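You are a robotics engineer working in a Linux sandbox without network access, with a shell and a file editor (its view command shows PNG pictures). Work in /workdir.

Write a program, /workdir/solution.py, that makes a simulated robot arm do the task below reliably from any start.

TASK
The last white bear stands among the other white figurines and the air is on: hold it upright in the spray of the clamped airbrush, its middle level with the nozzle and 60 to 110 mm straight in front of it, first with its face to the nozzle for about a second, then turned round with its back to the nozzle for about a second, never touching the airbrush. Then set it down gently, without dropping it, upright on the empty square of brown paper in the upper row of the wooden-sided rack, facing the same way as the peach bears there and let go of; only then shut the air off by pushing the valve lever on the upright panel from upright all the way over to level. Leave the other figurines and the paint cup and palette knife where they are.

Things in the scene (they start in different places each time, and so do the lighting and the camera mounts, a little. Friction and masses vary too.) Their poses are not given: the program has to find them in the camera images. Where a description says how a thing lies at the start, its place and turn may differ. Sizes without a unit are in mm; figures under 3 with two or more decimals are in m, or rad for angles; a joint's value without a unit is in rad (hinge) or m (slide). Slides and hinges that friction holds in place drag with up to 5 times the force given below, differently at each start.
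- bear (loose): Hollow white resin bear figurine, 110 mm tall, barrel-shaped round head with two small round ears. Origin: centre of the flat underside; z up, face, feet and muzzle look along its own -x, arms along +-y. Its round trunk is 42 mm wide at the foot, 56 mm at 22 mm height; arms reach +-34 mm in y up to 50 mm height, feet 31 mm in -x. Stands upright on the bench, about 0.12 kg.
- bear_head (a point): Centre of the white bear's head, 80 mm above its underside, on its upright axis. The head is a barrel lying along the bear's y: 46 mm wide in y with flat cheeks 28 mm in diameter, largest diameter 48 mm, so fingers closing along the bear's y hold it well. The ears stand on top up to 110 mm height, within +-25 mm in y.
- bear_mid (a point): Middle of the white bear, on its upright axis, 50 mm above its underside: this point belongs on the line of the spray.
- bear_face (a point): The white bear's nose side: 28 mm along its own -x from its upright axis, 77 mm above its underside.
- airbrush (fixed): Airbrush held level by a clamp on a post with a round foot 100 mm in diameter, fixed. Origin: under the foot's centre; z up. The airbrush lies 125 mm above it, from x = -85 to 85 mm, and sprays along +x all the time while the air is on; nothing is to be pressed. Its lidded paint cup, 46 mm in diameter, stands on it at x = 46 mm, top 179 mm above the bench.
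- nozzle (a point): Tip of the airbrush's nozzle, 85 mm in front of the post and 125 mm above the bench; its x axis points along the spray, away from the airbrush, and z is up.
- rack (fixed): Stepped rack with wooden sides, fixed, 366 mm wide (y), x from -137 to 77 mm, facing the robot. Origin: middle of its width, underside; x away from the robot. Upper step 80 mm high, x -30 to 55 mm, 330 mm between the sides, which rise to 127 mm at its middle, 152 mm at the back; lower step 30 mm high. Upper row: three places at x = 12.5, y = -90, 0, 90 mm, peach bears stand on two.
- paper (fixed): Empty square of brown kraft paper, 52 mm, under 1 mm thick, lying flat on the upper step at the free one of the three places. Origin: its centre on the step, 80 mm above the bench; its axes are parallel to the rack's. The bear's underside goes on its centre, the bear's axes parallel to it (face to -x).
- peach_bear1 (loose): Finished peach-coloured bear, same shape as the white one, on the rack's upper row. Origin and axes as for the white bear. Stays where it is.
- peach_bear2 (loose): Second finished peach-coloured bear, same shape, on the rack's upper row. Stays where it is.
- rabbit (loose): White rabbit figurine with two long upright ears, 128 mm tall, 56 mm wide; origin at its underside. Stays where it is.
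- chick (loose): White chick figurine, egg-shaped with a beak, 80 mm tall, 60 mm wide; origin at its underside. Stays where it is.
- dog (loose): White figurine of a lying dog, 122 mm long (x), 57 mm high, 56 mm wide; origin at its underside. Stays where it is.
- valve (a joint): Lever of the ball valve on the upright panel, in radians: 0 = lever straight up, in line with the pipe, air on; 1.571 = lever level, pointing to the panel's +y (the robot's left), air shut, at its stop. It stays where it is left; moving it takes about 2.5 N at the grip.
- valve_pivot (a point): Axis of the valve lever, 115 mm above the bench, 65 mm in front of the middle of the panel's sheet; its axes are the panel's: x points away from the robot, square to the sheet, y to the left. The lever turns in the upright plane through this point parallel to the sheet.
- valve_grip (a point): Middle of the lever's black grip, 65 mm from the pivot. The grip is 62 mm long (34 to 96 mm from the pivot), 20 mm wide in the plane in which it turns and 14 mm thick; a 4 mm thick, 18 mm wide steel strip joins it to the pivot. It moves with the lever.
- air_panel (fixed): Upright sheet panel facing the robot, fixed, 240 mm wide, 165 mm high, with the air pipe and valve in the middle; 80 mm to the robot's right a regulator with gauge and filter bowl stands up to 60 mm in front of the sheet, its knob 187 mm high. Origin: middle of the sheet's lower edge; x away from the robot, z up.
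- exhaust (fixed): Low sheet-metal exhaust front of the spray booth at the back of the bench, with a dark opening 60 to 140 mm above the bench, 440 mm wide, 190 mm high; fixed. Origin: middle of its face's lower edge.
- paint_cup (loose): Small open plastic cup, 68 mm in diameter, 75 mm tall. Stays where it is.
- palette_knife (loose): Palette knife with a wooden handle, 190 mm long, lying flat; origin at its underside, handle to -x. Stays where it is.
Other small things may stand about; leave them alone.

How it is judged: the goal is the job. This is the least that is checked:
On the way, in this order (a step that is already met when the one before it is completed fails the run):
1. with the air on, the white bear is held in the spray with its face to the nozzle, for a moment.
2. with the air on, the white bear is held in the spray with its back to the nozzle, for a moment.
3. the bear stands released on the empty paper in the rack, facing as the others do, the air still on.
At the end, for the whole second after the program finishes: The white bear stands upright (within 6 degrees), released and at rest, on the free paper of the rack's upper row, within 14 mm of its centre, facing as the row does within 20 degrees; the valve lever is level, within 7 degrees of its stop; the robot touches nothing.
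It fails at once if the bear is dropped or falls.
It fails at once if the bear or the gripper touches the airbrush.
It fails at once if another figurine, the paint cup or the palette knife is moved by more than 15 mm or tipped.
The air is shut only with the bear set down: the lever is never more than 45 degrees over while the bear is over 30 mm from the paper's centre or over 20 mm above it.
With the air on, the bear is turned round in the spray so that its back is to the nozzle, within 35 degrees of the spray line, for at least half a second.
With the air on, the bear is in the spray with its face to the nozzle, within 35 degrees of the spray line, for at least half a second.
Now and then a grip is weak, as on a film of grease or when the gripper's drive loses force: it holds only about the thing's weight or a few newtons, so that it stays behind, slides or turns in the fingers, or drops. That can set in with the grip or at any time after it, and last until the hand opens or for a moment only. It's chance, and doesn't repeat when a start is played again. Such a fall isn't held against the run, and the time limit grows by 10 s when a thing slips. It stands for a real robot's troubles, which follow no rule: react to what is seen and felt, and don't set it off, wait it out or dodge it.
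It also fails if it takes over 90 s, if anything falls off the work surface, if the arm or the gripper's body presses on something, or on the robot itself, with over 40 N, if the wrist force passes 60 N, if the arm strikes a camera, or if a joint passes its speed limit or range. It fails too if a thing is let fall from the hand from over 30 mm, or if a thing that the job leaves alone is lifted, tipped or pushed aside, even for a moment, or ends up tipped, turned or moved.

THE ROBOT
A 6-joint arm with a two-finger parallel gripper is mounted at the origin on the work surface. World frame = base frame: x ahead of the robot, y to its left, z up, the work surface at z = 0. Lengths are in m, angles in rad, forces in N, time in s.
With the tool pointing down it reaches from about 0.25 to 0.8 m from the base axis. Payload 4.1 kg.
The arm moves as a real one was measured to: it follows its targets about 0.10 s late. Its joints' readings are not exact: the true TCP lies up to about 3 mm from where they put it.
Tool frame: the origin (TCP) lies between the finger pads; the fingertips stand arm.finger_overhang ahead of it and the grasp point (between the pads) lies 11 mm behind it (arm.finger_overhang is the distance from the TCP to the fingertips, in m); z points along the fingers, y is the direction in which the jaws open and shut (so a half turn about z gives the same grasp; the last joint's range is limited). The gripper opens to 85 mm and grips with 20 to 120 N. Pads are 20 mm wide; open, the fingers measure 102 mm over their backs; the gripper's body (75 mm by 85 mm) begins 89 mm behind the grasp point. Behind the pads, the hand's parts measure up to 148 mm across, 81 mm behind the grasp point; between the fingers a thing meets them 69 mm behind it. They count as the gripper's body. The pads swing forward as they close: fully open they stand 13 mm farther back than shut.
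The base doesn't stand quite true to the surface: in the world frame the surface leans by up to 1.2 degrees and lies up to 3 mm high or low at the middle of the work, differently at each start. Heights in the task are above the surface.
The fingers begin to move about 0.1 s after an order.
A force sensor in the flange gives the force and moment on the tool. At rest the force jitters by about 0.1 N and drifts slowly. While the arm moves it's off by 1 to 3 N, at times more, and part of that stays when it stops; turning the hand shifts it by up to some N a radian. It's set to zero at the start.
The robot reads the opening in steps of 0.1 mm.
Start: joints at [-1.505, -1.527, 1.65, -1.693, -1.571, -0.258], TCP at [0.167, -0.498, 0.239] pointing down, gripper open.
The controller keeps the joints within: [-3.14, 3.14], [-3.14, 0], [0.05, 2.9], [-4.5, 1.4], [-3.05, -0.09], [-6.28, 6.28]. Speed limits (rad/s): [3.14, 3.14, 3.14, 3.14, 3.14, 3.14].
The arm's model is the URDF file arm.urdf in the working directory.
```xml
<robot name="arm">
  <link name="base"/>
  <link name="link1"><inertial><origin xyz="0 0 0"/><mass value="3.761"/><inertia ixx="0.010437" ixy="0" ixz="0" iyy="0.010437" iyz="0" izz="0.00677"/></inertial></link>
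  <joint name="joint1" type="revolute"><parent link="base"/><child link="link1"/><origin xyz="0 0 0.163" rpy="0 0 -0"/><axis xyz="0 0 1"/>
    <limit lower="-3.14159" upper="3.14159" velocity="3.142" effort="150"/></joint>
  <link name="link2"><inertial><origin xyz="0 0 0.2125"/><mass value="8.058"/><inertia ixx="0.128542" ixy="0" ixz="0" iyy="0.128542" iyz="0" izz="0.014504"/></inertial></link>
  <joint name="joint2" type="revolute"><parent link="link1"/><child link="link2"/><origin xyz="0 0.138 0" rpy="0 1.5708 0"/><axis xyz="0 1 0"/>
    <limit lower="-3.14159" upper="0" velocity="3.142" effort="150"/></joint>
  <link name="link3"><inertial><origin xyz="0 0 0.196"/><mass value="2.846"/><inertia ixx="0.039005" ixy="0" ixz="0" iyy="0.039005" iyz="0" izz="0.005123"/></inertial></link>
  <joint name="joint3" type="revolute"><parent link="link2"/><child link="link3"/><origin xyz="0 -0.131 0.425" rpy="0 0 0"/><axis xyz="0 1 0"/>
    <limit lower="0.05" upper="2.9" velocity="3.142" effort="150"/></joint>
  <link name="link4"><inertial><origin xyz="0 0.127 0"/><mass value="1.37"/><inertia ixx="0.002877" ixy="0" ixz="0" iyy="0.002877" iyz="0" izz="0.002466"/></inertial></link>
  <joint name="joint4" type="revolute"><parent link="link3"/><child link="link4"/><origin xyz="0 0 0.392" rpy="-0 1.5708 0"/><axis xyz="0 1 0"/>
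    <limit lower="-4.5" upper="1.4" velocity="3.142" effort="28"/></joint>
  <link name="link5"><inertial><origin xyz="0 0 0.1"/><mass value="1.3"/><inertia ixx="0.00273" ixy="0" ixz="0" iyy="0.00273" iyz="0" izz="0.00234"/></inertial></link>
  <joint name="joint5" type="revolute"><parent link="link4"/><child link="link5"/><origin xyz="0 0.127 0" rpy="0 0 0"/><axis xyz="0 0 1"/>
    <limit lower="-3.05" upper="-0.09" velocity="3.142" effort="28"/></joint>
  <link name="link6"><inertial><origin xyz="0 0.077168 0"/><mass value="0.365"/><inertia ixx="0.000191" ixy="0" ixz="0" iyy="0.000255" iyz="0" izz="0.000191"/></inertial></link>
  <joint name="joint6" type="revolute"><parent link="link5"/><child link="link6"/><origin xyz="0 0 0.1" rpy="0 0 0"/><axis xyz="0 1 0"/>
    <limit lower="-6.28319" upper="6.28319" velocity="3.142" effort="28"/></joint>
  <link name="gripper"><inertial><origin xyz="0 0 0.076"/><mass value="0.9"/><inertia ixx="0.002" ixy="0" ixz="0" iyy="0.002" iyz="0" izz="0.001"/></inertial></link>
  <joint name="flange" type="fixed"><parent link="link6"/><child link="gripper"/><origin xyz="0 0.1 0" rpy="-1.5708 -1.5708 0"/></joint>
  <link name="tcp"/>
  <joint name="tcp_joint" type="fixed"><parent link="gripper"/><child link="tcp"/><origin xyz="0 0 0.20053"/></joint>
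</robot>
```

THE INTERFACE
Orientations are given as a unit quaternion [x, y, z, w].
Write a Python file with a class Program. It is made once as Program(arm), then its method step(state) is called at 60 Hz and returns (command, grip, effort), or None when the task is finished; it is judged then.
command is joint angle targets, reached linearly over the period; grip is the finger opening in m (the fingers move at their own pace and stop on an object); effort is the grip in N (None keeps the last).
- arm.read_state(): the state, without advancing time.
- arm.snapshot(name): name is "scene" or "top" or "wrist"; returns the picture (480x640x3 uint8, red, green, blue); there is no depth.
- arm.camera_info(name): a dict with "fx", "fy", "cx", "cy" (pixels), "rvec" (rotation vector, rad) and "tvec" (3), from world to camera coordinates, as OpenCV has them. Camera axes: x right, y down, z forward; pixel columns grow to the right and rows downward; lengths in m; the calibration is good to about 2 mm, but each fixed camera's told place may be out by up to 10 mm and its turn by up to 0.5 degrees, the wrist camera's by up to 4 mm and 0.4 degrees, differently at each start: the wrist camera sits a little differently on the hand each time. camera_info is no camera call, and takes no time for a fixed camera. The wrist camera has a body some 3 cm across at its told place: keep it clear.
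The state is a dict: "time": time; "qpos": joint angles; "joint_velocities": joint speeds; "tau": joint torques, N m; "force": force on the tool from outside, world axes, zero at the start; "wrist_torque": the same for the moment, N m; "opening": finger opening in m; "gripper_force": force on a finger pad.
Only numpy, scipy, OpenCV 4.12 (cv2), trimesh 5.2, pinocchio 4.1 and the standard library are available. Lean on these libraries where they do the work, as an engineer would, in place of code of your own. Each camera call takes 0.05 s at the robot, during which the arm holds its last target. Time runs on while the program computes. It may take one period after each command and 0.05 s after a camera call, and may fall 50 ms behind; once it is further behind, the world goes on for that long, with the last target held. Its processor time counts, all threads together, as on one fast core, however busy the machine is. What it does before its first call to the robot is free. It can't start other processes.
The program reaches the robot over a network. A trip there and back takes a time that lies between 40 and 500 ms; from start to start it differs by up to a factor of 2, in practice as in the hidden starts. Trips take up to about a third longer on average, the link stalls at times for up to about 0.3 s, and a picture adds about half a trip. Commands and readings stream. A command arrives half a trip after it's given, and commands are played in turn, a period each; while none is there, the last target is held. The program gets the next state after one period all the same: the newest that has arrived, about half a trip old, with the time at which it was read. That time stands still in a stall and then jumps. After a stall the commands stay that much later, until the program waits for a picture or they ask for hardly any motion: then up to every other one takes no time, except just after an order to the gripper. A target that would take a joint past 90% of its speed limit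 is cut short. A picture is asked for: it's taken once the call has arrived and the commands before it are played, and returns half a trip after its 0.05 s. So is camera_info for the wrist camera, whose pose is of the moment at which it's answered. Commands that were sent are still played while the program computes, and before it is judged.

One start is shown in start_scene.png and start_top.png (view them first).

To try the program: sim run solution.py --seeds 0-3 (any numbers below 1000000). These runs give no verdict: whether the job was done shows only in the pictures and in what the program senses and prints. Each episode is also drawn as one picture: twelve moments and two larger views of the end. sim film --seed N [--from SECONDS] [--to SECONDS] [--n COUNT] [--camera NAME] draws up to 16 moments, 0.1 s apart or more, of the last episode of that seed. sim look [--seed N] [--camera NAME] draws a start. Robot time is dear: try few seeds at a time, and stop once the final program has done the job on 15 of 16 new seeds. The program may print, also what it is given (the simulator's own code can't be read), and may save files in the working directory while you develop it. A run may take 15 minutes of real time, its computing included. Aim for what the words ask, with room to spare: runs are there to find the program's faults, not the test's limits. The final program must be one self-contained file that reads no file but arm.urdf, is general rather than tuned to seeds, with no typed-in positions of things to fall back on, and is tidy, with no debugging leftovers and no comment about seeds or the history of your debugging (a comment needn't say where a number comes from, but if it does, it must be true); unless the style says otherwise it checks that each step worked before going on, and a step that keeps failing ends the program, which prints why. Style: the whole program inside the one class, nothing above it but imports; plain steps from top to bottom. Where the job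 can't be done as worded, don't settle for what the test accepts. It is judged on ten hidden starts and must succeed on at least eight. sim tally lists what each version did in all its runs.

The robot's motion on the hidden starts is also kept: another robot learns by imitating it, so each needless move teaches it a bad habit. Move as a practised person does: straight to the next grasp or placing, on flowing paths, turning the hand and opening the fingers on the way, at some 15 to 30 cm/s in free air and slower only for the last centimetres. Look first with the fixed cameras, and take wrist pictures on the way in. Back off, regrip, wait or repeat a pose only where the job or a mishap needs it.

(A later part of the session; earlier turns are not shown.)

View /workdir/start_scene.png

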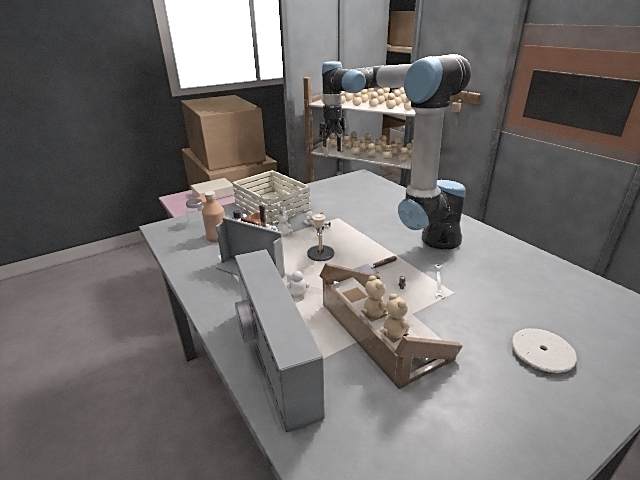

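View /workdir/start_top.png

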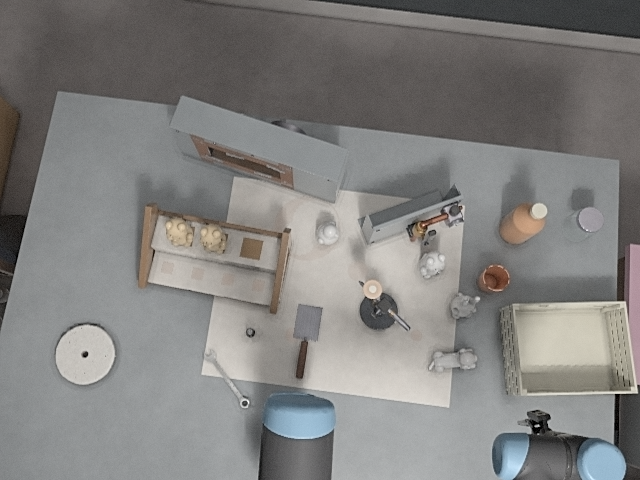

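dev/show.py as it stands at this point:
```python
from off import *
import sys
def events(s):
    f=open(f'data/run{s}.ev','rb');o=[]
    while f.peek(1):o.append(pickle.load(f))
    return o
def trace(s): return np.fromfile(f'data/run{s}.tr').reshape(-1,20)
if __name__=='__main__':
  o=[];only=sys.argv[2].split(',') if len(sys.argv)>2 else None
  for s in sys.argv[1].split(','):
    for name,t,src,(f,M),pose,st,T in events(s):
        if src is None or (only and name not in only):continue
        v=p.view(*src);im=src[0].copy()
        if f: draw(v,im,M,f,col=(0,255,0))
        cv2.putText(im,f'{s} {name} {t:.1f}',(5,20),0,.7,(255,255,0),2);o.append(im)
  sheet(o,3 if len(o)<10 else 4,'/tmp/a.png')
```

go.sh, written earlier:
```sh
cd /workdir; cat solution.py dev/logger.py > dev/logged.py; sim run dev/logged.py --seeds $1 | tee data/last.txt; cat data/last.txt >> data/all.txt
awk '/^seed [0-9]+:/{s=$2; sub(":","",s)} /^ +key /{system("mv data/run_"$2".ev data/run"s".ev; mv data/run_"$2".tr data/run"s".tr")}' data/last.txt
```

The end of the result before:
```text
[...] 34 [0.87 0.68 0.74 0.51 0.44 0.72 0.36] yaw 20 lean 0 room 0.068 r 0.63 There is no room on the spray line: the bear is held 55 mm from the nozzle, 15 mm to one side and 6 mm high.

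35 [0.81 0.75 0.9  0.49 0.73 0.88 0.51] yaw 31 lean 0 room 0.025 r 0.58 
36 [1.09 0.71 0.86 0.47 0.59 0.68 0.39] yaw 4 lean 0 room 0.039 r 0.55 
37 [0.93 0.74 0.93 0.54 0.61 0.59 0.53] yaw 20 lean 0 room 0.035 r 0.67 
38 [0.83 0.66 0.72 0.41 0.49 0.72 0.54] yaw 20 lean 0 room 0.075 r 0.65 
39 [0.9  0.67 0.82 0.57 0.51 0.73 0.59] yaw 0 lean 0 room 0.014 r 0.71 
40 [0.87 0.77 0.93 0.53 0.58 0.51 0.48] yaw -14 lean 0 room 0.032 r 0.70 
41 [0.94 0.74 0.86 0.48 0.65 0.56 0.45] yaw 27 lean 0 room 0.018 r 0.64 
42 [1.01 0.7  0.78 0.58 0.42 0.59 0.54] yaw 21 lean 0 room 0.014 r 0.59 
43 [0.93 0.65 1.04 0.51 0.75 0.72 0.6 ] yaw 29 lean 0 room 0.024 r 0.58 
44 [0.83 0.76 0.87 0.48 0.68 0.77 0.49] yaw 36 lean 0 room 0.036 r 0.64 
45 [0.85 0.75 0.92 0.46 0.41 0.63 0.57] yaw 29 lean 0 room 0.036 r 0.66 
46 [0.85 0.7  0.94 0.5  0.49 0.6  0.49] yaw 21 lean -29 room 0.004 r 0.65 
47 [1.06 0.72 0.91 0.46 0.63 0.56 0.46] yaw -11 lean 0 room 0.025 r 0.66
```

```bash
cd /workdir; bash dev/go.sh 46; bash dev/go.sh 28;  bash dev/go.sh 5 "(3.6,0.5,0.06)"
```

```text
seed 46: ran (27.81 s, 0.89 s of it while the program computed)
  peaks (forces smoothed over 0.04 s; joint_speed as a share of its limit): {'wrist_N': 15.06, 'joint_speed': 0.71}
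       pose [ 0.553 -0.278  0.08   0.377 -0.524] room 4
    2.8 look_at_standing [0.61 [ 555 -272    0] 21.4]
       pose [ 0.555 -0.272  0.08   0.374 -0.524] room 4
    4.8 check_hold [0.52 [ 554 -272   -1] 21.7] [ -0.9   0.9 -81.4]
    8.2 check_hold [0.52 [533   4  75] 58.8] [ -0.7   0.8 -81.1]
    Sprayed the face.
    11.3 check_hold [0.48 [532   5  76] -123.7] [ -0.8  -0.4 -80.4]
    Sprayed the back.
    13.9 rack_bear [1.51 [546 377  80] -0.5]
    13.9 check_hold [0.48 [389 374 126] -1.0] [ -1.2   0.6 -79.9]
    17.6 feel True crept 13.7 left 12.3
    18.1 rack_bear [0.35 [544 376  80] -3.1]
    Racked the bear, 2 mm and 3 degrees off the paper's centre and axes.
    21.8 shut_valve [0.90 [ 644 -329    8] -15.9]
    25.8 feel True crept 9.7 left 6.4
    Pushed the lever over to its stop.
    Done.
seed 28: ran (26.86 s, 0.8 s of it while the program computed)
  peaks (forces smoothed over 0.04 s; joint_speed as a share of its limit): {'wrist_N': 19.02, 'joint_speed': 0.65}
       pose [ 0.586 -0.165  0.08  -0.275 -0.314] room 8
    3.3 look_at_standing [0.59 [ 591 -178    0] 343.2]
       pose [ 0.591 -0.178  0.08  -0.294 -0.314] room 9
    5.3 check_hold [0.59 [ 588 -177    0] -14.0] [ -3.2   0.7 -80.8]
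    8.4 check_hold [0.52 [540   5  80] 74.5] [ -3.4   0.8 -75.5]
    Sprayed the face.
    11.6 check_hold [0.55 [540   4  77] -107.5] [ -2.9   0.7 -75.7]
    Sprayed the back.
    14.2 rack_bear [1.63 [575 362  88] -4.5]
    14.2 check_hold [0.58 [446 366 157] -6.1] [ -3.1  -0.4 -78.1]
    17.2 feel True crept 10.1 left 15.9
    17.8 rack_bear [0.53 [575 361  88] -1.0]
    Racked the bear, 0 mm and 4 degrees off the paper's centre and axes.
    20.8 shut_valve [1.02 [ 691 -185    8] -16.0]
    24.7 feel True crept 8.5 left 7.6
    Pushed the lever over to its stop.
    Done.
seed 5: ran (20.17 s, 2.03 s of it while the program computed)
  peaks (forces smoothed over 0.04 s; joint_speed as a share of its limit): {'wrist_N': 7.15, 'joint_speed': 0.24}
       pose [ 0.49  -0.254  0.08  -0.065  0.   ] room 15
    2.9 look_at_standing [0.49 [ 494 -254    0] 0.3]
       pose [ 0.494 -0.254  0.08   0.006  0.   ] room 18
    5.0 check_hold [0.53 [ 493 -254   -8] -2.4] [ -2.1   0.4 -88. ]
    8.0 check_hold [0.63 [453  51  75] 70.3] [ -2.2   0.6 -87.8]
    Sprayed the face.
    Mishap: the grip gave way
    measure_hold inf namespace(hang=array([-0.00214622,  0.0005137 , -0.08789666]), lean=np.float64(0.0), width=0.04389, sightings=2, firm=False)
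    Mishap: the grip gave way
    15.5 search_bench [0.12 [ 455 -344    0] 330.3]
    15.5 lying [0.22 [ 553 -338    0] 160.1] [190.  92.]
    18.2 search_bench [0.18 [488 111   0] 139.7]
    18.2 lying [0.46 [476  81   0] 73.1] [ 0. 98.]
    Stopped: there is no room for the hand at the bear
```

```bash
cd /workdir/dev; python3 show.py 5,46 top,lying,rack_bear; cat > t19.py <<'E'
from show import *
for s in sys.argv[1].split(','):
  for name,t,src,(f,M),pose,st,T in events(s):
    if name in('rack_bear','shut_valve') and isinstance(M,list):
        v=p.view(*src);mid,size=p.extent(v,M,f);ray=p.at(f,mid)-v.eye
        for b in(0,.8):
            if b:v.edges=p.blur(v.edges,b)
            print(s,name,round(f.place[2]*1e3,1),np.round([p.refine(v,M,NS(place=f.place+ray*z/ray[2],yaw=f.yaw)).score for z in np.arange(-12,13,2)/1000],2))
E
python3 t19.py 46,28
```

View /tmp/a.png

```text
46 rack_bear 79.9 [0.9  1.   1.1  1.22 1.38 1.48 1.51 1.48 1.39 1.23 1.12 1.   0.88]
46 rack_bear 79.9 [0.77 0.84 0.94 1.03 1.11 1.15 1.17 1.14 1.09 1.01 0.91 0.81 0.73]
46 shut_valve 7.9 [0.62 0.71 0.64 0.72 0.76 0.74 0.9  0.69 0.67 0.68 0.41 0.47 0.39]
46 shut_valve 7.9 [0.52 0.58 0.56 0.64 0.66 0.66 0.78 0.61 0.62 0.6  0.37 0.39 0.34]
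28 rack_bear 88.0 [0.97 1.09 1.19 1.37 1.53 1.62 1.63 1.58 1.45 1.26 1.05 0.88 0.84]
28 rack_bear 88.0 [0.84 0.93 1.03 1.13 1.2  1.23 1.23 1.2  1.14 1.04 0.92 0.8  0.7 ]
28 shut_valve 7.6 [0.63 0.67 0.69 0.83 0.87 0.8  1.02 0.82 0.81 0.79 0.53 0.56 0.44]
28 shut_valve 7.6 [0.5  0.55 0.56 0.69 0.72 0.69 0.87 0.7  0.71 0.7  0.47 0.48 0.37]
```

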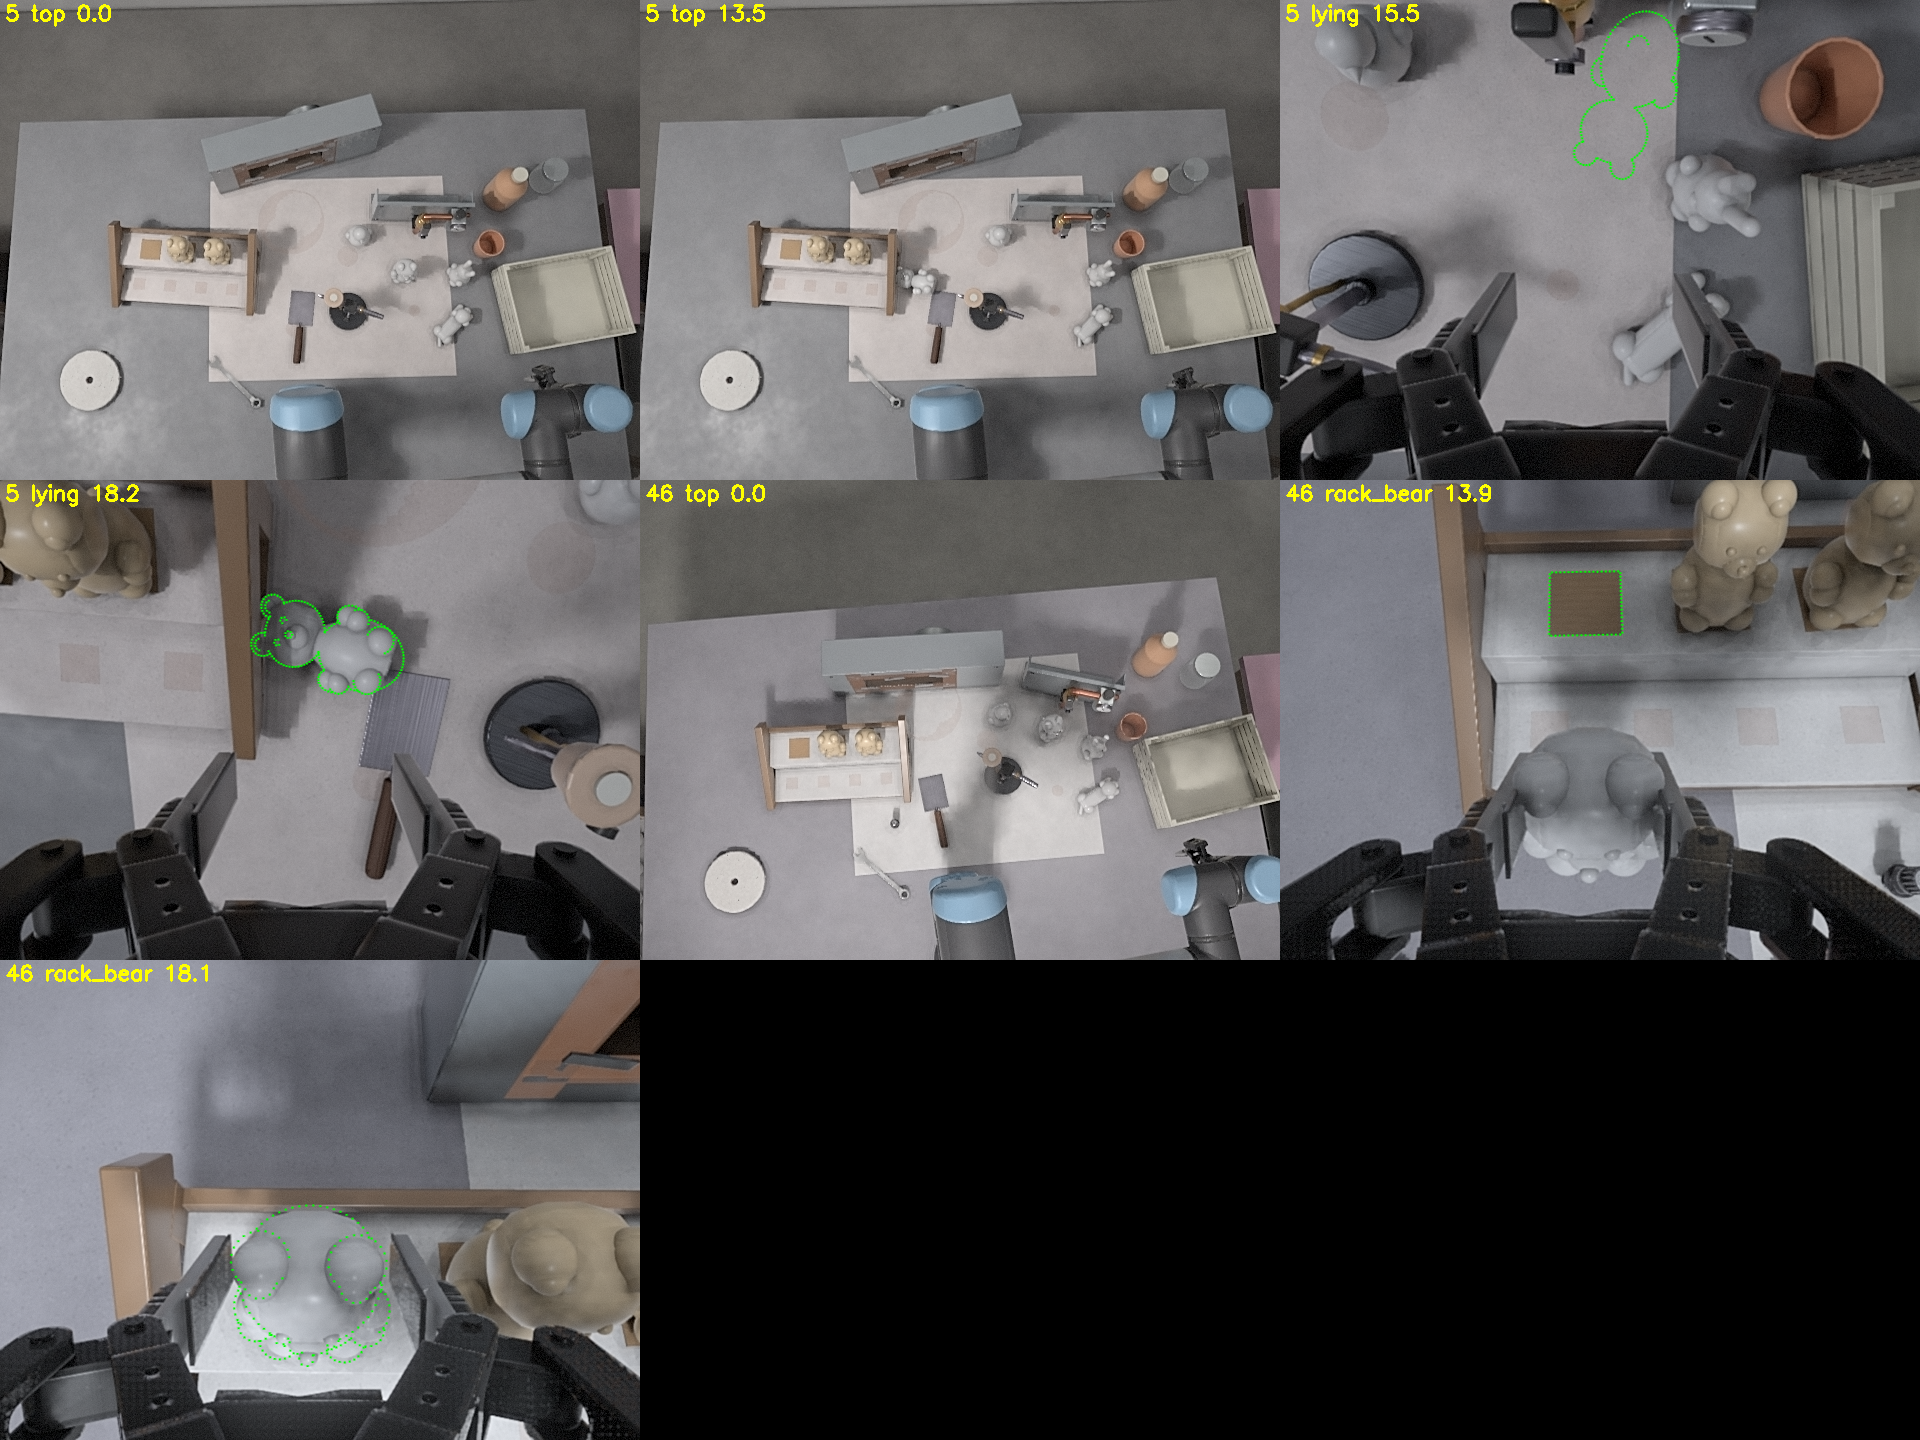

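```bash
cd /workdir; cat -n solution.py | sed -n 1,460p
```

```bash
cd /workdir; cat -n solution.py | sed -n 460,900p; cat dev/go.sh; ls dev; sim tally
```

```text
     1	import itertools
     2	from types import SimpleNamespace
     3	
     4	import cv2
     5	import numpy as np
     6	import pinocchio as pin
     7	from scipy.ndimage import convolve1d
     8	from scipy.spatial import ConvexHull
     9	
    10	
    11	class Program:
    12	    """Spray the white bear on both sides, stand it in the rack, then shut the air off.
    13	
    14	    Things are found by laying the outlines of simple models over the edges in a picture: the top
    15	    camera gives the layout, the wrist camera the exact places. A fit has a score, a place and a yaw.
    16	    A hand pose is (x, y, z, yaw, lean): the grasp point, the heading of the camera's side, and how far
    17	    the hand leans towards that side. The steps are generators that yield once per control period.
    18	    """
    19	
    20	    PERIOD = 1 / 60
    21	    FAST, STEADY, NEAR, TOUCH = 0.28, 0.17, 0.10, 0.008  # m/s: free air, in and out, last centimetres, feeling
    22	    TURN_RATE = 1.8                                      # rad/s
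    23	    JOINT_STEP = 0.045                                   # rad in one period, at most
    24	    STIFFNESS = 11000                                    # N/m with which the arm presses on something firm
    25	    GRIP_FORCE = 40
    26	    GRASP_BACK = 0.011                                   # the grasp point lies this far behind the TCP
    27	    AROUND_HEAD = 0.063                                  # opening with which the fingers pass the bear's head
    28	    BEAR_HEAD, BEAR_MIDDLE = 0.080, 0.050
    29	    NOZZLE = np.array([0.085, 0, 0.125])                 # in the airbrush's frame
    30	    PIVOT = np.array([-0.065, 0, 0.115])                 # in the panel's frame
    31	    UP = np.array([0.0, 0.0, 1.0])
    32	    ALL_ROUND = np.radians(np.arange(0, 360, 10))
    33	
    34	    class Mishap(Exception):
    35	        """The bear isn't where it should be; the job goes on once it has been found again."""
    36	
    37	    def __init__(self, arm):
    38	        cv2.setNumThreads(1)
    39	        self.robot = pin.buildModelFromUrdf("arm.urdf")
    40	        self.robot_data = self.robot.createData()
    41	        self.tcp = self.robot.getFrameId("tcp")
    42	        self.build_models()
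    43	        self.arm = arm
    44	        self.state = arm.read_state()
    45	        self.target = np.array(self.state["qpos"])
    46	        self.pose = self.parked = self.measured_pose()
    47	        self.opening = 0.085
    48	        self.way_out = []                    # waypoints that the next route must begin with
    49	        self.hold = None                     # how the bear sits in the hand, while it is held
    50	        self.unsprayed = ["face", "back"]
    51	        self.steps = self.job()
    52	
    53	    def step(self, state):
    54	        self.state = state
    55	        try:
    56	            if self.grip_gave_way():
    57	                self.steps.throw(self.Mishap("the grip gave way"))
    58	            else:
    59	                next(self.steps)
    60	        except StopIteration:
    61	            return None
    62	        except RuntimeError as reason:
    63	            print("Stopped:", reason)
    64	            return None
    65	        return self.target, self.opening, self.GRIP_FORCE
    66	
    67	    # ---------------------------------------------------------------- the job
    68	
    69	    def job(self):
    70	        self.calibrate_wrist_camera()
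    71	        self.survey()
    72	        yield from self.approach_bear()
    73	        for attempt in range(6):
    74	            try:
    75	                if attempt:
    76	                    yield from self.recover()
    77	                if not self.hold:
    78	                    yield from self.pick_bear()
    79	                yield from self.spray_bear()
    80	                yield from self.rack_bear()
    81	                break
    82	            except self.Mishap as mishap:
    83	                print("Mishap:", mishap)
    84	        else:
    85	            raise RuntimeError("the bear keeps getting away")
    86	        yield from self.shut_valve()
    87	        print("Done.")
    88	
    89	    def survey(self):
    90	        """Find the rack, the airbrush, the panel and the white figurines in the top picture."""
    91	        for _ in range(3):
    92	            self.top = self.top_view()
    93	            if self.find_fixtures(self.top) and self.find_figurines(self.top):
    94	                self.name_figurines()
    95	                return
    96	        raise RuntimeError("the top camera doesn't show the rack, the airbrush, the panel and the figurines")
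    97	
    98	    def approach_bear(self):
    99	        """Come in over the likeliest bear, make sure of it from close by, and correct the layout by it."""
   100	        self.opening = self.AROUND_HEAD
   101	        for _ in range(4):
   102	            guess = self.things["bear"]
   103	            bear = yield from self.look_at_standing(guess)
   104	            if bear:
   105	                self.top_error = bear.place - guess.place
   106	                for thing in self.things.values():
   107	                    thing.place = thing.place + self.top_error
   108	                self.things["bear"], self.first_place = bear, bear.place
   109	                return
   110	            for fit in self.guesses["bear"]:
   111	                if np.linalg.norm(fit.place - guess.place) < 0.04:
   112	                    fit.score = -1
   113	            self.name_figurines()
   114	        raise RuntimeError("none of the white figurines looks like the bear")
   115	
   116	    def pick_bear(self):
   117	        """Grip the bear by its cheeks, and check that it is in the hand."""
   118	        grasp = self.plan_grasp(self.things["bear"])
   119	        if abs(grasp[3] - self.pose[3]) > 0.5:
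   120	            yield from self.move(self.route(self.backed(grasp, 0.10)))
   121	        yield from self.move([(self.backed(grasp, 0.075), self.STEADY), (self.backed(grasp, 0.025), self.STEADY), (grasp, self.NEAR)])
   122	        yield from self.grip(-self.BEAR_HEAD * self.UP, grasp[4])
   123	        self.check_hold((yield from self.wrist_views()))
   124	        self.way_out = [(self.backed(grasp, 0.06), self.STEADY)]
   125	
   126	    def spray_bear(self):
   127	        """Hold the bear in the spray for a second face on, turn it round, and hold it for another."""
   128	        place = self.plan_spray() if self.unsprayed else None
   129	        in_spray = False
   130	        while self.unsprayed:
   131	            side = self.unsprayed[0]
   132	            if in_spray:
   133	                path = [(self.holding(place, self.pose[3] - np.copysign(np.pi, self.pose[3])), self.NEAR)]
   134	            else:
   135	                path = self.route(self.holding(place, self.heading(self.things["airbrush"].yaw + np.pi * (side == "back"))))
   136	            yield from self.move(path)
   137	            in_spray = True
   138	            yield from self.wait(0.4)
   139	            self.check_hold((yield from self.wrist_views()))
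   140	            yield from self.wait(0.35)
   141	            print(f"Sprayed the {side}.")
   142	            self.unsprayed.pop(0)
   143	
   144	    def rack_bear(self):
   145	        """Sight the paper past the held bear, set the bear down on it, and check that it stands there."""
   146	        rack = self.things["rack"]
   147	        over_paper = self.hand(self.at(rack, self.slot), self.heading(rack.yaw), self.hold.lean)
   148	        yield from self.move(self.route(self.backed(over_paper, 0.185, 0.068)))
   149	        for _ in range(3):
   150	            views = yield from self.wrist_views()
   151	            paper = self.locate(views, self.paper, over_paper[:3], 0.025, [rack.yaw], np.linspace(-0.012, 0.012, 9))
   152	            if paper.score > 0.7:
   153	                break
   154	        else:
   155	            raise RuntimeError("the wrist camera doesn't show the free paper")
   156	        self.check_hold(views)
   157	        rack.yaw, rack.place = paper.yaw, paper.place - self.turn(paper.yaw) @ self.slot
   158	        down = self.holding(paper.place, self.heading(paper.yaw))
   159	        yield from self.set_down([(self.raised(down, 0.05), self.STEADY)], down, 0.006)
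   160	        bear = self.locate((yield from self.wrist_views()), self.bear, paper.place, 0.015, [paper.yaw], [0])
   161	        miss, skew = np.linalg.norm(bear.place - paper.place), abs(np.degrees(self.wrap(bear.yaw - paper.yaw)))
   162	        self.things["bear"] = bear
   163	        if bear.score < 0.33 or miss > 0.01 or skew > 14:
   164	            raise self.Mishap("the bear doesn't stand properly on the paper")
   165	        print(f"Racked the bear, {miss * 1000:.0f} mm and {skew:.0f} degrees off the paper's centre and axes.")
   166	
   167	    def shut_valve(self):
   168	        """Sweep the lever over with the closed fingertips until its stop is felt where level should be."""
   169	        for _ in range(3):
   170	            panel = self.things["panel"]
   171	            start = self.pose
   172	            for _ in self.move(self.route(self.hand(self.at(panel, self.PIVOT + [-0.035, -0.03, 0.145]), self.heading(panel.yaw)))):
   173	                if np.linalg.norm(self.pose[:2] - start[:2]) > 0.12:
   174	                    self.opening = 0
   175	                yield
   176	            views = yield from self.wrist_views()
   177	            panel = self.locate(views, self.panel_top, panel.place, 0.025, panel.yaw + np.radians([-3, 0, 3]), np.linspace(-0.01, 0.01, 9))
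   178	            if panel.score < 0.55:
   179	                continue
   180	            beside = self.finger_on_lever(panel, 0, gap=0.012)
   181	            sweep = [(self.finger_on_lever(panel, angle), 0.08) for angle in np.radians(np.linspace(0, 87, 18))]
   182	            yield from self.move([(self.raised(beside, 0.025), self.STEADY), (beside, self.NEAR)] + sweep)
   183	            level = self.finger_on_lever(panel, np.pi / 2)[2]
   184	            stopped = yield from self.feel_down(level - 0.012, 6)
   185	            if stopped and self.pose[2] > level + 0.001:
   186	                stopped = yield from self.feel_down(level - 0.012, 6)
   187	            short = self.pose[2] - level
   188	            yield from self.move([(self.raised(self.pose, 0.05), self.STEADY)])
   189	            if stopped and short < 0.004:
   190	                print("Pushed the lever over to its stop.")
   191	                return
   192	        raise RuntimeError("the valve lever couldn't be found or brought to its stop")
   193	
   194	    def finger_on_lever(self, panel, angle, gap=0.0):
   195	        """The hand pose whose leading fingertip edge meets the lever's grip at an angle, or stands off by a gap."""
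   196	        along, across = np.array([0, np.sin(angle), np.cos(angle)]), np.array([0, np.cos(angle), -np.sin(angle)])
   197	        edge = self.PIVOT + 0.078 * along - (0.010 + gap) * across
   198	        return self.hand(self.at(panel, edge + [0, -0.008, self.GRASP_BACK + self.arm.finger_overhang]), self.heading(panel.yaw))
   199	
   200	    # ---------------------------------------------------------------- holding the bear
   201	
   202	    def grip(self, hang, lean):
   203	        """Close on the bear's head. With the hand at that lean the bear is upright, its underside at `hang`."""
   204	        yield from self.set_fingers(0)
   205	        yield from self.wait(0.05)
   206	        if self.state["opening"] < 0.036 or self.state["gripper_force"] < self.GRIP_FORCE / 2:
   207	            raise self.Mishap("the fingers didn't take hold of the bear's head")
   208	        self.hold = SimpleNamespace(hang=hang, lean=lean, width=self.state["opening"], sightings=0, firm=True)
   209	
   210	    def grip_gave_way(self):
   211	        if not self.hold:
   212	            return False
   213	        narrower = self.hold.width - self.state["opening"]
   214	        if self.hold.firm and (abs(narrower) > 0.003 or self.state["gripper_force"] < self.GRIP_FORCE / 4):
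   215	            self.hold.firm = False
   216	            return True
   217	        if narrower > 0.015:
   218	            self.hold = None
   219	            return True
   220	        return False
   221	
   222	    def check_hold(self, views):
   223	        """See that the bear still sits in the hand as it did, and sharpen the knowledge of how it sits."""
   224	        pose, hold = self.measured_pose(), self.hold
   225	        fit = self.locate(views, self.bear, pose[:3] + self.turn(pose[3]) @ hold.hang, 0.008, [pose[3]])
   226	        change = (fit.place - pose[:3]) @ self.turn(pose[3]) - hold.hang
   227	        if hold.sightings and (fit.score < 0.33 or np.linalg.norm(change) > 0.01):
   228	            hold.firm = False
   229	            raise self.Mishap("the bear has shifted in the fingers")
   230	        if fit.score >= 0.33:
   231	            hold.sightings += 1
   232	            hold.hang = hold.hang + change / hold.sightings
   233	
   234	    def set_down(self, path, down, margin):
   235	        """Follow a path to a margin above the hand pose `down`, feel for the surface and let go."""
   236	        yield from self.move(path + [(self.raised(down, margin), self.NEAR)])
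   237	        if not (yield from self.feel_down(down[2] - 0.02, 3)):
   238	            self.hold.firm = False
   239	            raise self.Mishap("there is no surface under the bear where one was expected")
   240	        self.hold = None
   241	        yield from self.set_fingers(max(self.AROUND_HEAD, self.state["opening"] + 0.018))
   242	        self.way_out = [(self.backed(self.pose, 0.075), self.STEADY)]
   243	
   244	    # ---------------------------------------------------------------- after a mishap
   245	
   246	    def recover(self):
   247	        """End up with the bear firmly in the hand, or with the hand open over the standing bear."""
   248	        yield from self.wait(0.3)
   249	        if self.hold:
   250	            slide = yield from self.measure_hold()
   251	            if slide < 0.015 and self.state["gripper_force"] > self.GRIP_FORCE / 2:
   252	                self.hold.firm, self.hold.width = True, self.state["opening"]
   253	                return
   254	            yield from self.put_back()
   255	        yield from self.set_fingers(max(self.AROUND_HEAD, self.opening))
   256	        last = self.things["bear"]
   257	        bear = None
   258	        if np.linalg.norm(self.pose[:2] - last.place[:2]) < 0.12:
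   259	            self.way_out = [(self.backed(self.pose, 0.07), self.STEADY)] if self.pose[2] < last.place[2] + 0.13 else []
   260	            bear = yield from self.look_at_standing(last)
   261	        self.things["bear"] = bear or (yield from self.search_bench())
   262	
   263	    def measure_hold(self):
   264	        """Find how the bear hangs after sliding or swinging in the fingers; return how far it has slid."""
   265	        views = yield from self.wrist_views()
   266	        pose = self.measured_pose()
   267	
   268	        def fit_at(tilt, slide, settle):
   269	            model = self.tipped_bear(0, tilt)
   270	            place = pose[:3] - slide * self.UP - self.head_of(model)
   271	            fit = self.locate(views, model, place, 0.015, [pose[3]]) if settle else self.search(views[0], model, place, 0.015, [pose[3]])
   272	            fit.tilt, fit.slide, fit.head = tilt, slide, self.at(fit, self.head_of(model))
   273	            return fit
   274	
   275	        trials = itertools.product(np.radians(np.arange(-24, 25, 6)), np.arange(0, 0.041, 0.008))
   276	        rough = sorted((fit_at(*trial, False) for trial in trials), key=lambda fit: -fit.score)
   277	        fit = self.best(fit_at(fit.tilt, fit.slide, True) for fit in rough[:4])
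   278	        if fit.score < 0.33:
   279	            return np.inf
   280	        head = (fit.head - pose[:3]) @ self.turn(pose[3], fit.tilt)
   281	        self.hold.hang, self.hold.lean, self.hold.sightings = head - self.head_of(self.bear), pose[4] - fit.tilt, 1
   282	        return np.linalg.norm(head)
   283	
   284	    def put_back(self):
   285	        """Stand a poorly held bear where it was picked up, for a fresh grip."""
   286	        bear = self.things["bear"]
   287	        down = self.holding(bear.place, self.heading(bear.yaw))
   288	        self.way_out = []
   289	        if np.linalg.norm(self.pose[:3] - down[:3]) > 0.08:
   290	            path = self.route(self.backed(down, 0.06))
   291	        else:
   292	            path = []
   293	        yield from self.set_down(path, down, min(0.012, max(self.pose[2] - down[2], 0)))
   294	
   295	    def search_bench(self):
   296	        """Clear the top camera's view, look wherever its picture has changed, and stand the bear up if it lies."""
   297	        self.way_out = [(self.raised(self.pose, max(0.26 - self.pose[2], 0)), self.STEADY)]
   298	        yield from self.move(self.route(self.parked))
   299	        yield from self.wait(0.2)
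   300	        change = self.blur(np.minimum(abs(self.blur(self.top_view().grey - self.top.grey, 1)), 15), 7)
   301	        spots = [spot + self.top_error for spot in self.strongest_spots(self.top, change - 2, 3, 0.03)]
   302	        for spot in sorted(spots, key=lambda spot: np.linalg.norm(spot - self.first_place) < 0.06):
   303	            spot[2] = self.ground(spot)
   304	            yield from self.move(self.route(self.backed(self.hand(spot, self.heading(0)), 0.24, 0.04)))
   305	            views = yield from self.wrist_views()
   306	            standing = self.locate(views, self.bear, spot, 0.06, self.ALL_ROUND, [0])
   307	            lying = self.find_lying_bear(views, spot)
   308	            if standing.score > max(lying.score, 0.4):
   309	                return (yield from self.look_at_standing(standing)) or standing
   310	            if lying.score > 0.36:
   311	                self.things["bear"] = yield from self.stand_up(lying)
   312	                bear = yield from self.look_at_standing(self.things["bear"])
   313	                if not bear:
   314	                    raise self.Mishap("the bear didn't stay on its feet")
   315	                return bear
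   316	        raise RuntimeError("the dropped bear can't be found")
   317	
   318	    def find_lying_bear(self, views, spot):
   319	        """The best fit of a bear that lies near a spot, rolled any way; its yaw points from feet to head."""
   320	        def fit_at(roll, place, reach, yaws, settle):
   321	            model, tilt = self.lying_bear(roll)
   322	            fit = self.locate(views, model, place, reach, yaws, [0]) if settle else self.search(views[0], model, place, reach, yaws)
   323	            fit.roll, fit.tilt, fit.head = roll, tilt, self.at(fit, self.head_of(model))
   324	            return fit
   325	
   326	        rough = sorted((fit_at(roll, spot, 0.06, self.ALL_ROUND, False) for roll in self.ALL_ROUND[::3]), key=lambda fit: -fit.score)
   327	        return self.best(fit_at(fit.roll + more, fit.place, 0.01, [fit.yaw], True) for fit in rough[:4] for more in np.radians([-10, 0, 10]))
   328	
   329	    def stand_up(self, bear):
   330	        """Take a lying bear by the head with the hand leaning one way, and set it down leaning the other."""
   331	        points = self.obstacles()
   332	        grasps = [self.hand(bear.head + 0.003 * self.UP, self.heading(bear.yaw), lean) for lean in np.radians([40, 50, 30, 20, 10])]
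   333	        grasp = self.roomiest(grasps, 0.075, points)
   334	        lean = grasp[4] - bear.tilt
   335	        downs = [self.hand(spot + self.BEAR_HEAD * self.UP, self.heading(np.arctan2(spot[1], spot[0]) + swing, grasp[3]), lean)
   336	                 for spot in self.free_spots(bear.place) for swing in np.radians([0, 30, -30, 60, -60, 90, -90])]
   337	        down = self.roomiest(downs, 0.075, points, wanted=0.03)
   338	        self.opening = 0.075
   339	        short = self.raised(grasp, 0.008)
   340	        yield from self.move([(self.backed(short, 0.16), self.STEADY), (self.backed(short, 0.04), self.STEADY), (short, self.NEAR)])
   341	        yield from self.feel_down(grasp[2], 4)
   342	        yield from self.grip(-self.BEAR_HEAD * self.UP, lean)
   343	        high = 0.30
   344	        path = [(self.backed(self.raised(grasp, 0.03), 0.06), self.STEADY), (self.hand([*self.backed(grasp, 0.06)[:2], high], *grasp[3:]), self.FAST),
   345	                (self.hand([*down[:2], high], *down[3:]), self.FAST), (self.raised(down, 0.05), self.STEADY)]
   346	        self.things["bear"] = SimpleNamespace(place=down[:3] - self.BEAR_HEAD * self.UP, yaw=down[3])
   347	        yield from self.set_down(path, down, 0.012)
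   348	        self.way_out.append((self.hand([*self.backed(down, 0.075)[:2], 0.26], *down[3:]), self.FAST))
   349	        return SimpleNamespace(place=self.things["bear"].place, yaw=down[3] + bear.roll)
   350	
   351	    def free_spots(self, near):
   352	        """Bare places on the bench round the airbrush, the nearest first."""
   353	        around = np.arange(-0.2, 0.21, 0.04)
   354	        spots = self.things["airbrush"].place + np.array(list(itertools.product(around, around, [0])))
   355	        spots = spots[np.linalg.norm(spots[:, None, :2] - self.obstacles()[:, :2], axis=2).min(1) > 0.075]
   356	        edgy = cv2.morphologyEx(self.blur(self.top.grey, 1), cv2.MORPH_GRADIENT, np.ones((3, 3)))
   357	        edgy = cv2.dilate(edgy, cv2.getStructuringElement(cv2.MORPH_ELLIPSE, (41, 41)))
   358	        columns, rows = np.round(self.pixels(self.top, spots - self.top_error)).astype(int).T
   359	        spots = spots[(edgy[rows.clip(0, 479), columns.clip(0, 639)] < 14) & (np.hypot(*spots.T[:2]) > 0.4)]
   360	        return sorted(spots, key=lambda spot: np.linalg.norm(spot - near))[:12] + [self.first_place]
   361	
   362	    def ground(self, spot):
   363	        """Height of the bench or of the rack's step at a spot."""
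   364	        rack = self.things["rack"]
   365	        x, y, _ = (spot - rack.place) @ self.turn(rack.yaw)
   366	        return 0.0 if abs(y) > 0.175 or not -0.117 < x < 0.06 else 0.03 if x < -0.03 else 0.08
   367	
   368	    # ---------------------------------------------------------------- planning
   369	
   370	    def obstacles(self, *without):
   371	        """Points on the things that stand up from the bench."""
   372	        return np.vstack([self.at(thing, self.solids[name]) for name, thing in self.things.items() if name not in ("bear", *without)])
   373	
   374	    def plan_grasp(self, bear):
   375	        """The most upright grip on the bear's cheeks that keeps the hand clear of its neighbours."""
   376	        leans = np.radians([0, -6, 6, -12, 12, -18, 18, -21, -24, -27, -30])
   377	        grasps = [self.hand(bear.place + self.BEAR_HEAD * self.UP, self.heading(bear.yaw), lean) for lean in leans]
   378	        return self.roomiest(grasps, self.AROUND_HEAD, self.obstacles())
   379	
   380	    def roomiest(self, poses, opening, points, wanted=0.014):
   381	        """The first hand pose in reach with the wanted room on its way in, or else the one with the most."""
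   382	        best, most = None, -np.inf
   383	        for pose in poses:
   384	            near = points[np.linalg.norm(points[:, :2] - pose[:2], axis=1) < 0.15 + 0.3 * abs(np.sin(pose[4]))]
   385	            room = min(self.hand_clearance(self.backed(pose, way), opening, near) for way in (0, 0.03, 0.06))
   386	            if room > most and self.in_reach(pose):
   387	                best, most = pose, room
   388	            if most >= wanted:
   389	                break
   390	        if most < -0.004:
   391	            raise RuntimeError("there is no room for the hand at the bear")
   392	        return best
   393	
   394	    def hand_clearance(self, pose, opening, points):
   395	        side = opening / 2
   396	        boxes = np.array([  # middle and half sizes, from the grasp point in the tool's axes
   397	            [0, 0, -0.013, 0.011, side + 0.009, 0.032],  # fingers
   398	            [0, 0, -0.054, 0.016, side + 0.020, 0.009],  # knuckles
   399	            [0, 0, -0.083, 0.020, side + 0.032, 0.021],  # links
   400	            [0, 0, -0.145, 0.038, 0.043, 0.056],         # body
   401	            [0.065, 0, -0.170, 0.020, 0.020, 0.025],     # camera
   402	            [0, 0, -0.280, 0.055, 0.055, 0.080]])        # wrist
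   403	        outside = abs(((points - pose[:3]) @ self.attitude(pose))[:, None] - boxes[:, :3]) - boxes[:, 3:]
   404	        return (np.linalg.norm(np.maximum(outside, 0), axis=2) + np.minimum(outside.max(2), 0)).min(initial=1)
   405	
   406	    def plan_spray(self):
   407	        """Where the bear's underside goes: on the spray line if there is room, else as near to it as can be."""
   408	        brush = self.things["airbrush"]
   409	        ahead, aside = (grid.ravel() for grid in np.meshgrid(np.arange(0.055, 0.107, 0.003), np.linspace(-0.03, 0.03, 21)))
   410	        places = self.at(brush, self.NOZZLE + np.column_stack([ahead, aside, np.full_like(ahead, -self.BEAR_MIDDLE)]))
   411	        points = self.obstacles("airbrush")
   412	        points = points[np.linalg.norm(points[:, :2] - places.mean(0)[:2], axis=1) < 0.15]
   413	        rise, roomy_rise = (np.maximum(self.floor(places, points, margin) + self.hold.hang[2] - places[:, 2], 0) for margin in (0.005, 0.02))
   414	        miss = np.hypot(aside, rise)
   415	        too_close = np.maximum(0.064 - ahead, 0)
   416	        best = np.argmin(np.hypot(miss, 2 * too_close) + 0.001 * (roomy_rise > 0) + 0.02 * abs(ahead - 0.085))
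   417	        if miss[best] > 0.005 or ahead[best] < 0.06:
   418	            print(f"There is no room on the spray line: the bear is held {ahead[best] * 1000:.0f} mm from the nozzle, "
   419	                  f"{abs(aside[best]) * 1000:.0f} mm to one side and {rise[best] * 1000:.0f} mm high.")
   420	        return places[best] + rise[best] * self.UP
   421	
   422	    def floor(self, places, points, margin):
   423	        """How high the grasp point must be at each place for the hand and its load to clear the points at any yaw."""
   424	        if self.hold:
   425	            base = self.hold.hang[2]
   426	            radii, heights = np.array([[0.024, 0.034, 0.035, 0.036, 0.060, 0.087, 0.088], [base, base + 0.005, base + 0.012, 0.04, 0.06, 0.14, 1]])
   427	        else:
   428	            radii, heights = np.array([[0.043, 0.045, 0.070, 0.087, 0.088], [-0.02, 0.04, 0.06, 0.14, 1]])
   429	        radii += np.clip(heights, 0, 0.14) * abs(np.sin(self.pose[4]))
   430	        distance = np.linalg.norm(places[:, None, :2] - points[:, :2], axis=2)
   431	        return (points[:, 2] + margin - np.interp(distance - margin, radii, heights)).max(1, initial=0)
   432	
   433	    def route(self, goal):
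   434	        """Waypoints to a hand pose: out of the last tight place, then the shortest way over the obstacles."""
   435	        path, self.way_out = self.way_out, []
   436	        start = path[-1][0] if path else self.pose
   437	        share = np.linspace(0, 1, 41)
   438	        line = start + share[:, None] * (goal - start)
   439	        lowest = np.maximum(self.floor(line, self.obstacles(), 0.025), line[:, 2])
   440	        corners = np.vstack([[[0.5, -1], [0, start[2]], [1, goal[2]]], np.column_stack([share, lowest])])
   441	        hull = list(ConvexHull(corners).vertices)
   442	        for part, height in corners[np.roll(hull, -hull.index(0))[:0:-1]]:
   443	            pose = start + part * (goal - start)
   444	            path.append((self.raised(pose, height - pose[2]), self.FAST))
   445	        if np.linalg.norm(path[-2][0][:2] - goal[:2]) < 1e-6 and path[-2][0][2] > goal[2] + 0.04:
   446	            path.insert(-1, (self.raised(goal, 0.03), self.FAST))
   447	            path[-1] = (goal, self.NEAR)
   448	        return path
   449	
   450	    def holding(self, place, yaw):
   451	        """The hand pose that puts the held bear upright with its underside at a place."""
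   452	        return self.hand(place - self.turn(yaw) @ self.hold.hang, yaw, self.hold.lean)
   453	
   454	    def backed(self, pose, way, aside=0.0):
   455	        """A pose drawn back along the fingers, and aside so that the camera comes over where they were."""
   456	        return self.hand(pose[:3] - self.attitude(pose) @ [aside, 0, way], *pose[3:])
   457	
   458	    def raised(self, pose, way):
   459	        return self.hand(pose[:3] + way * self.UP, *pose[3:])
   460
```

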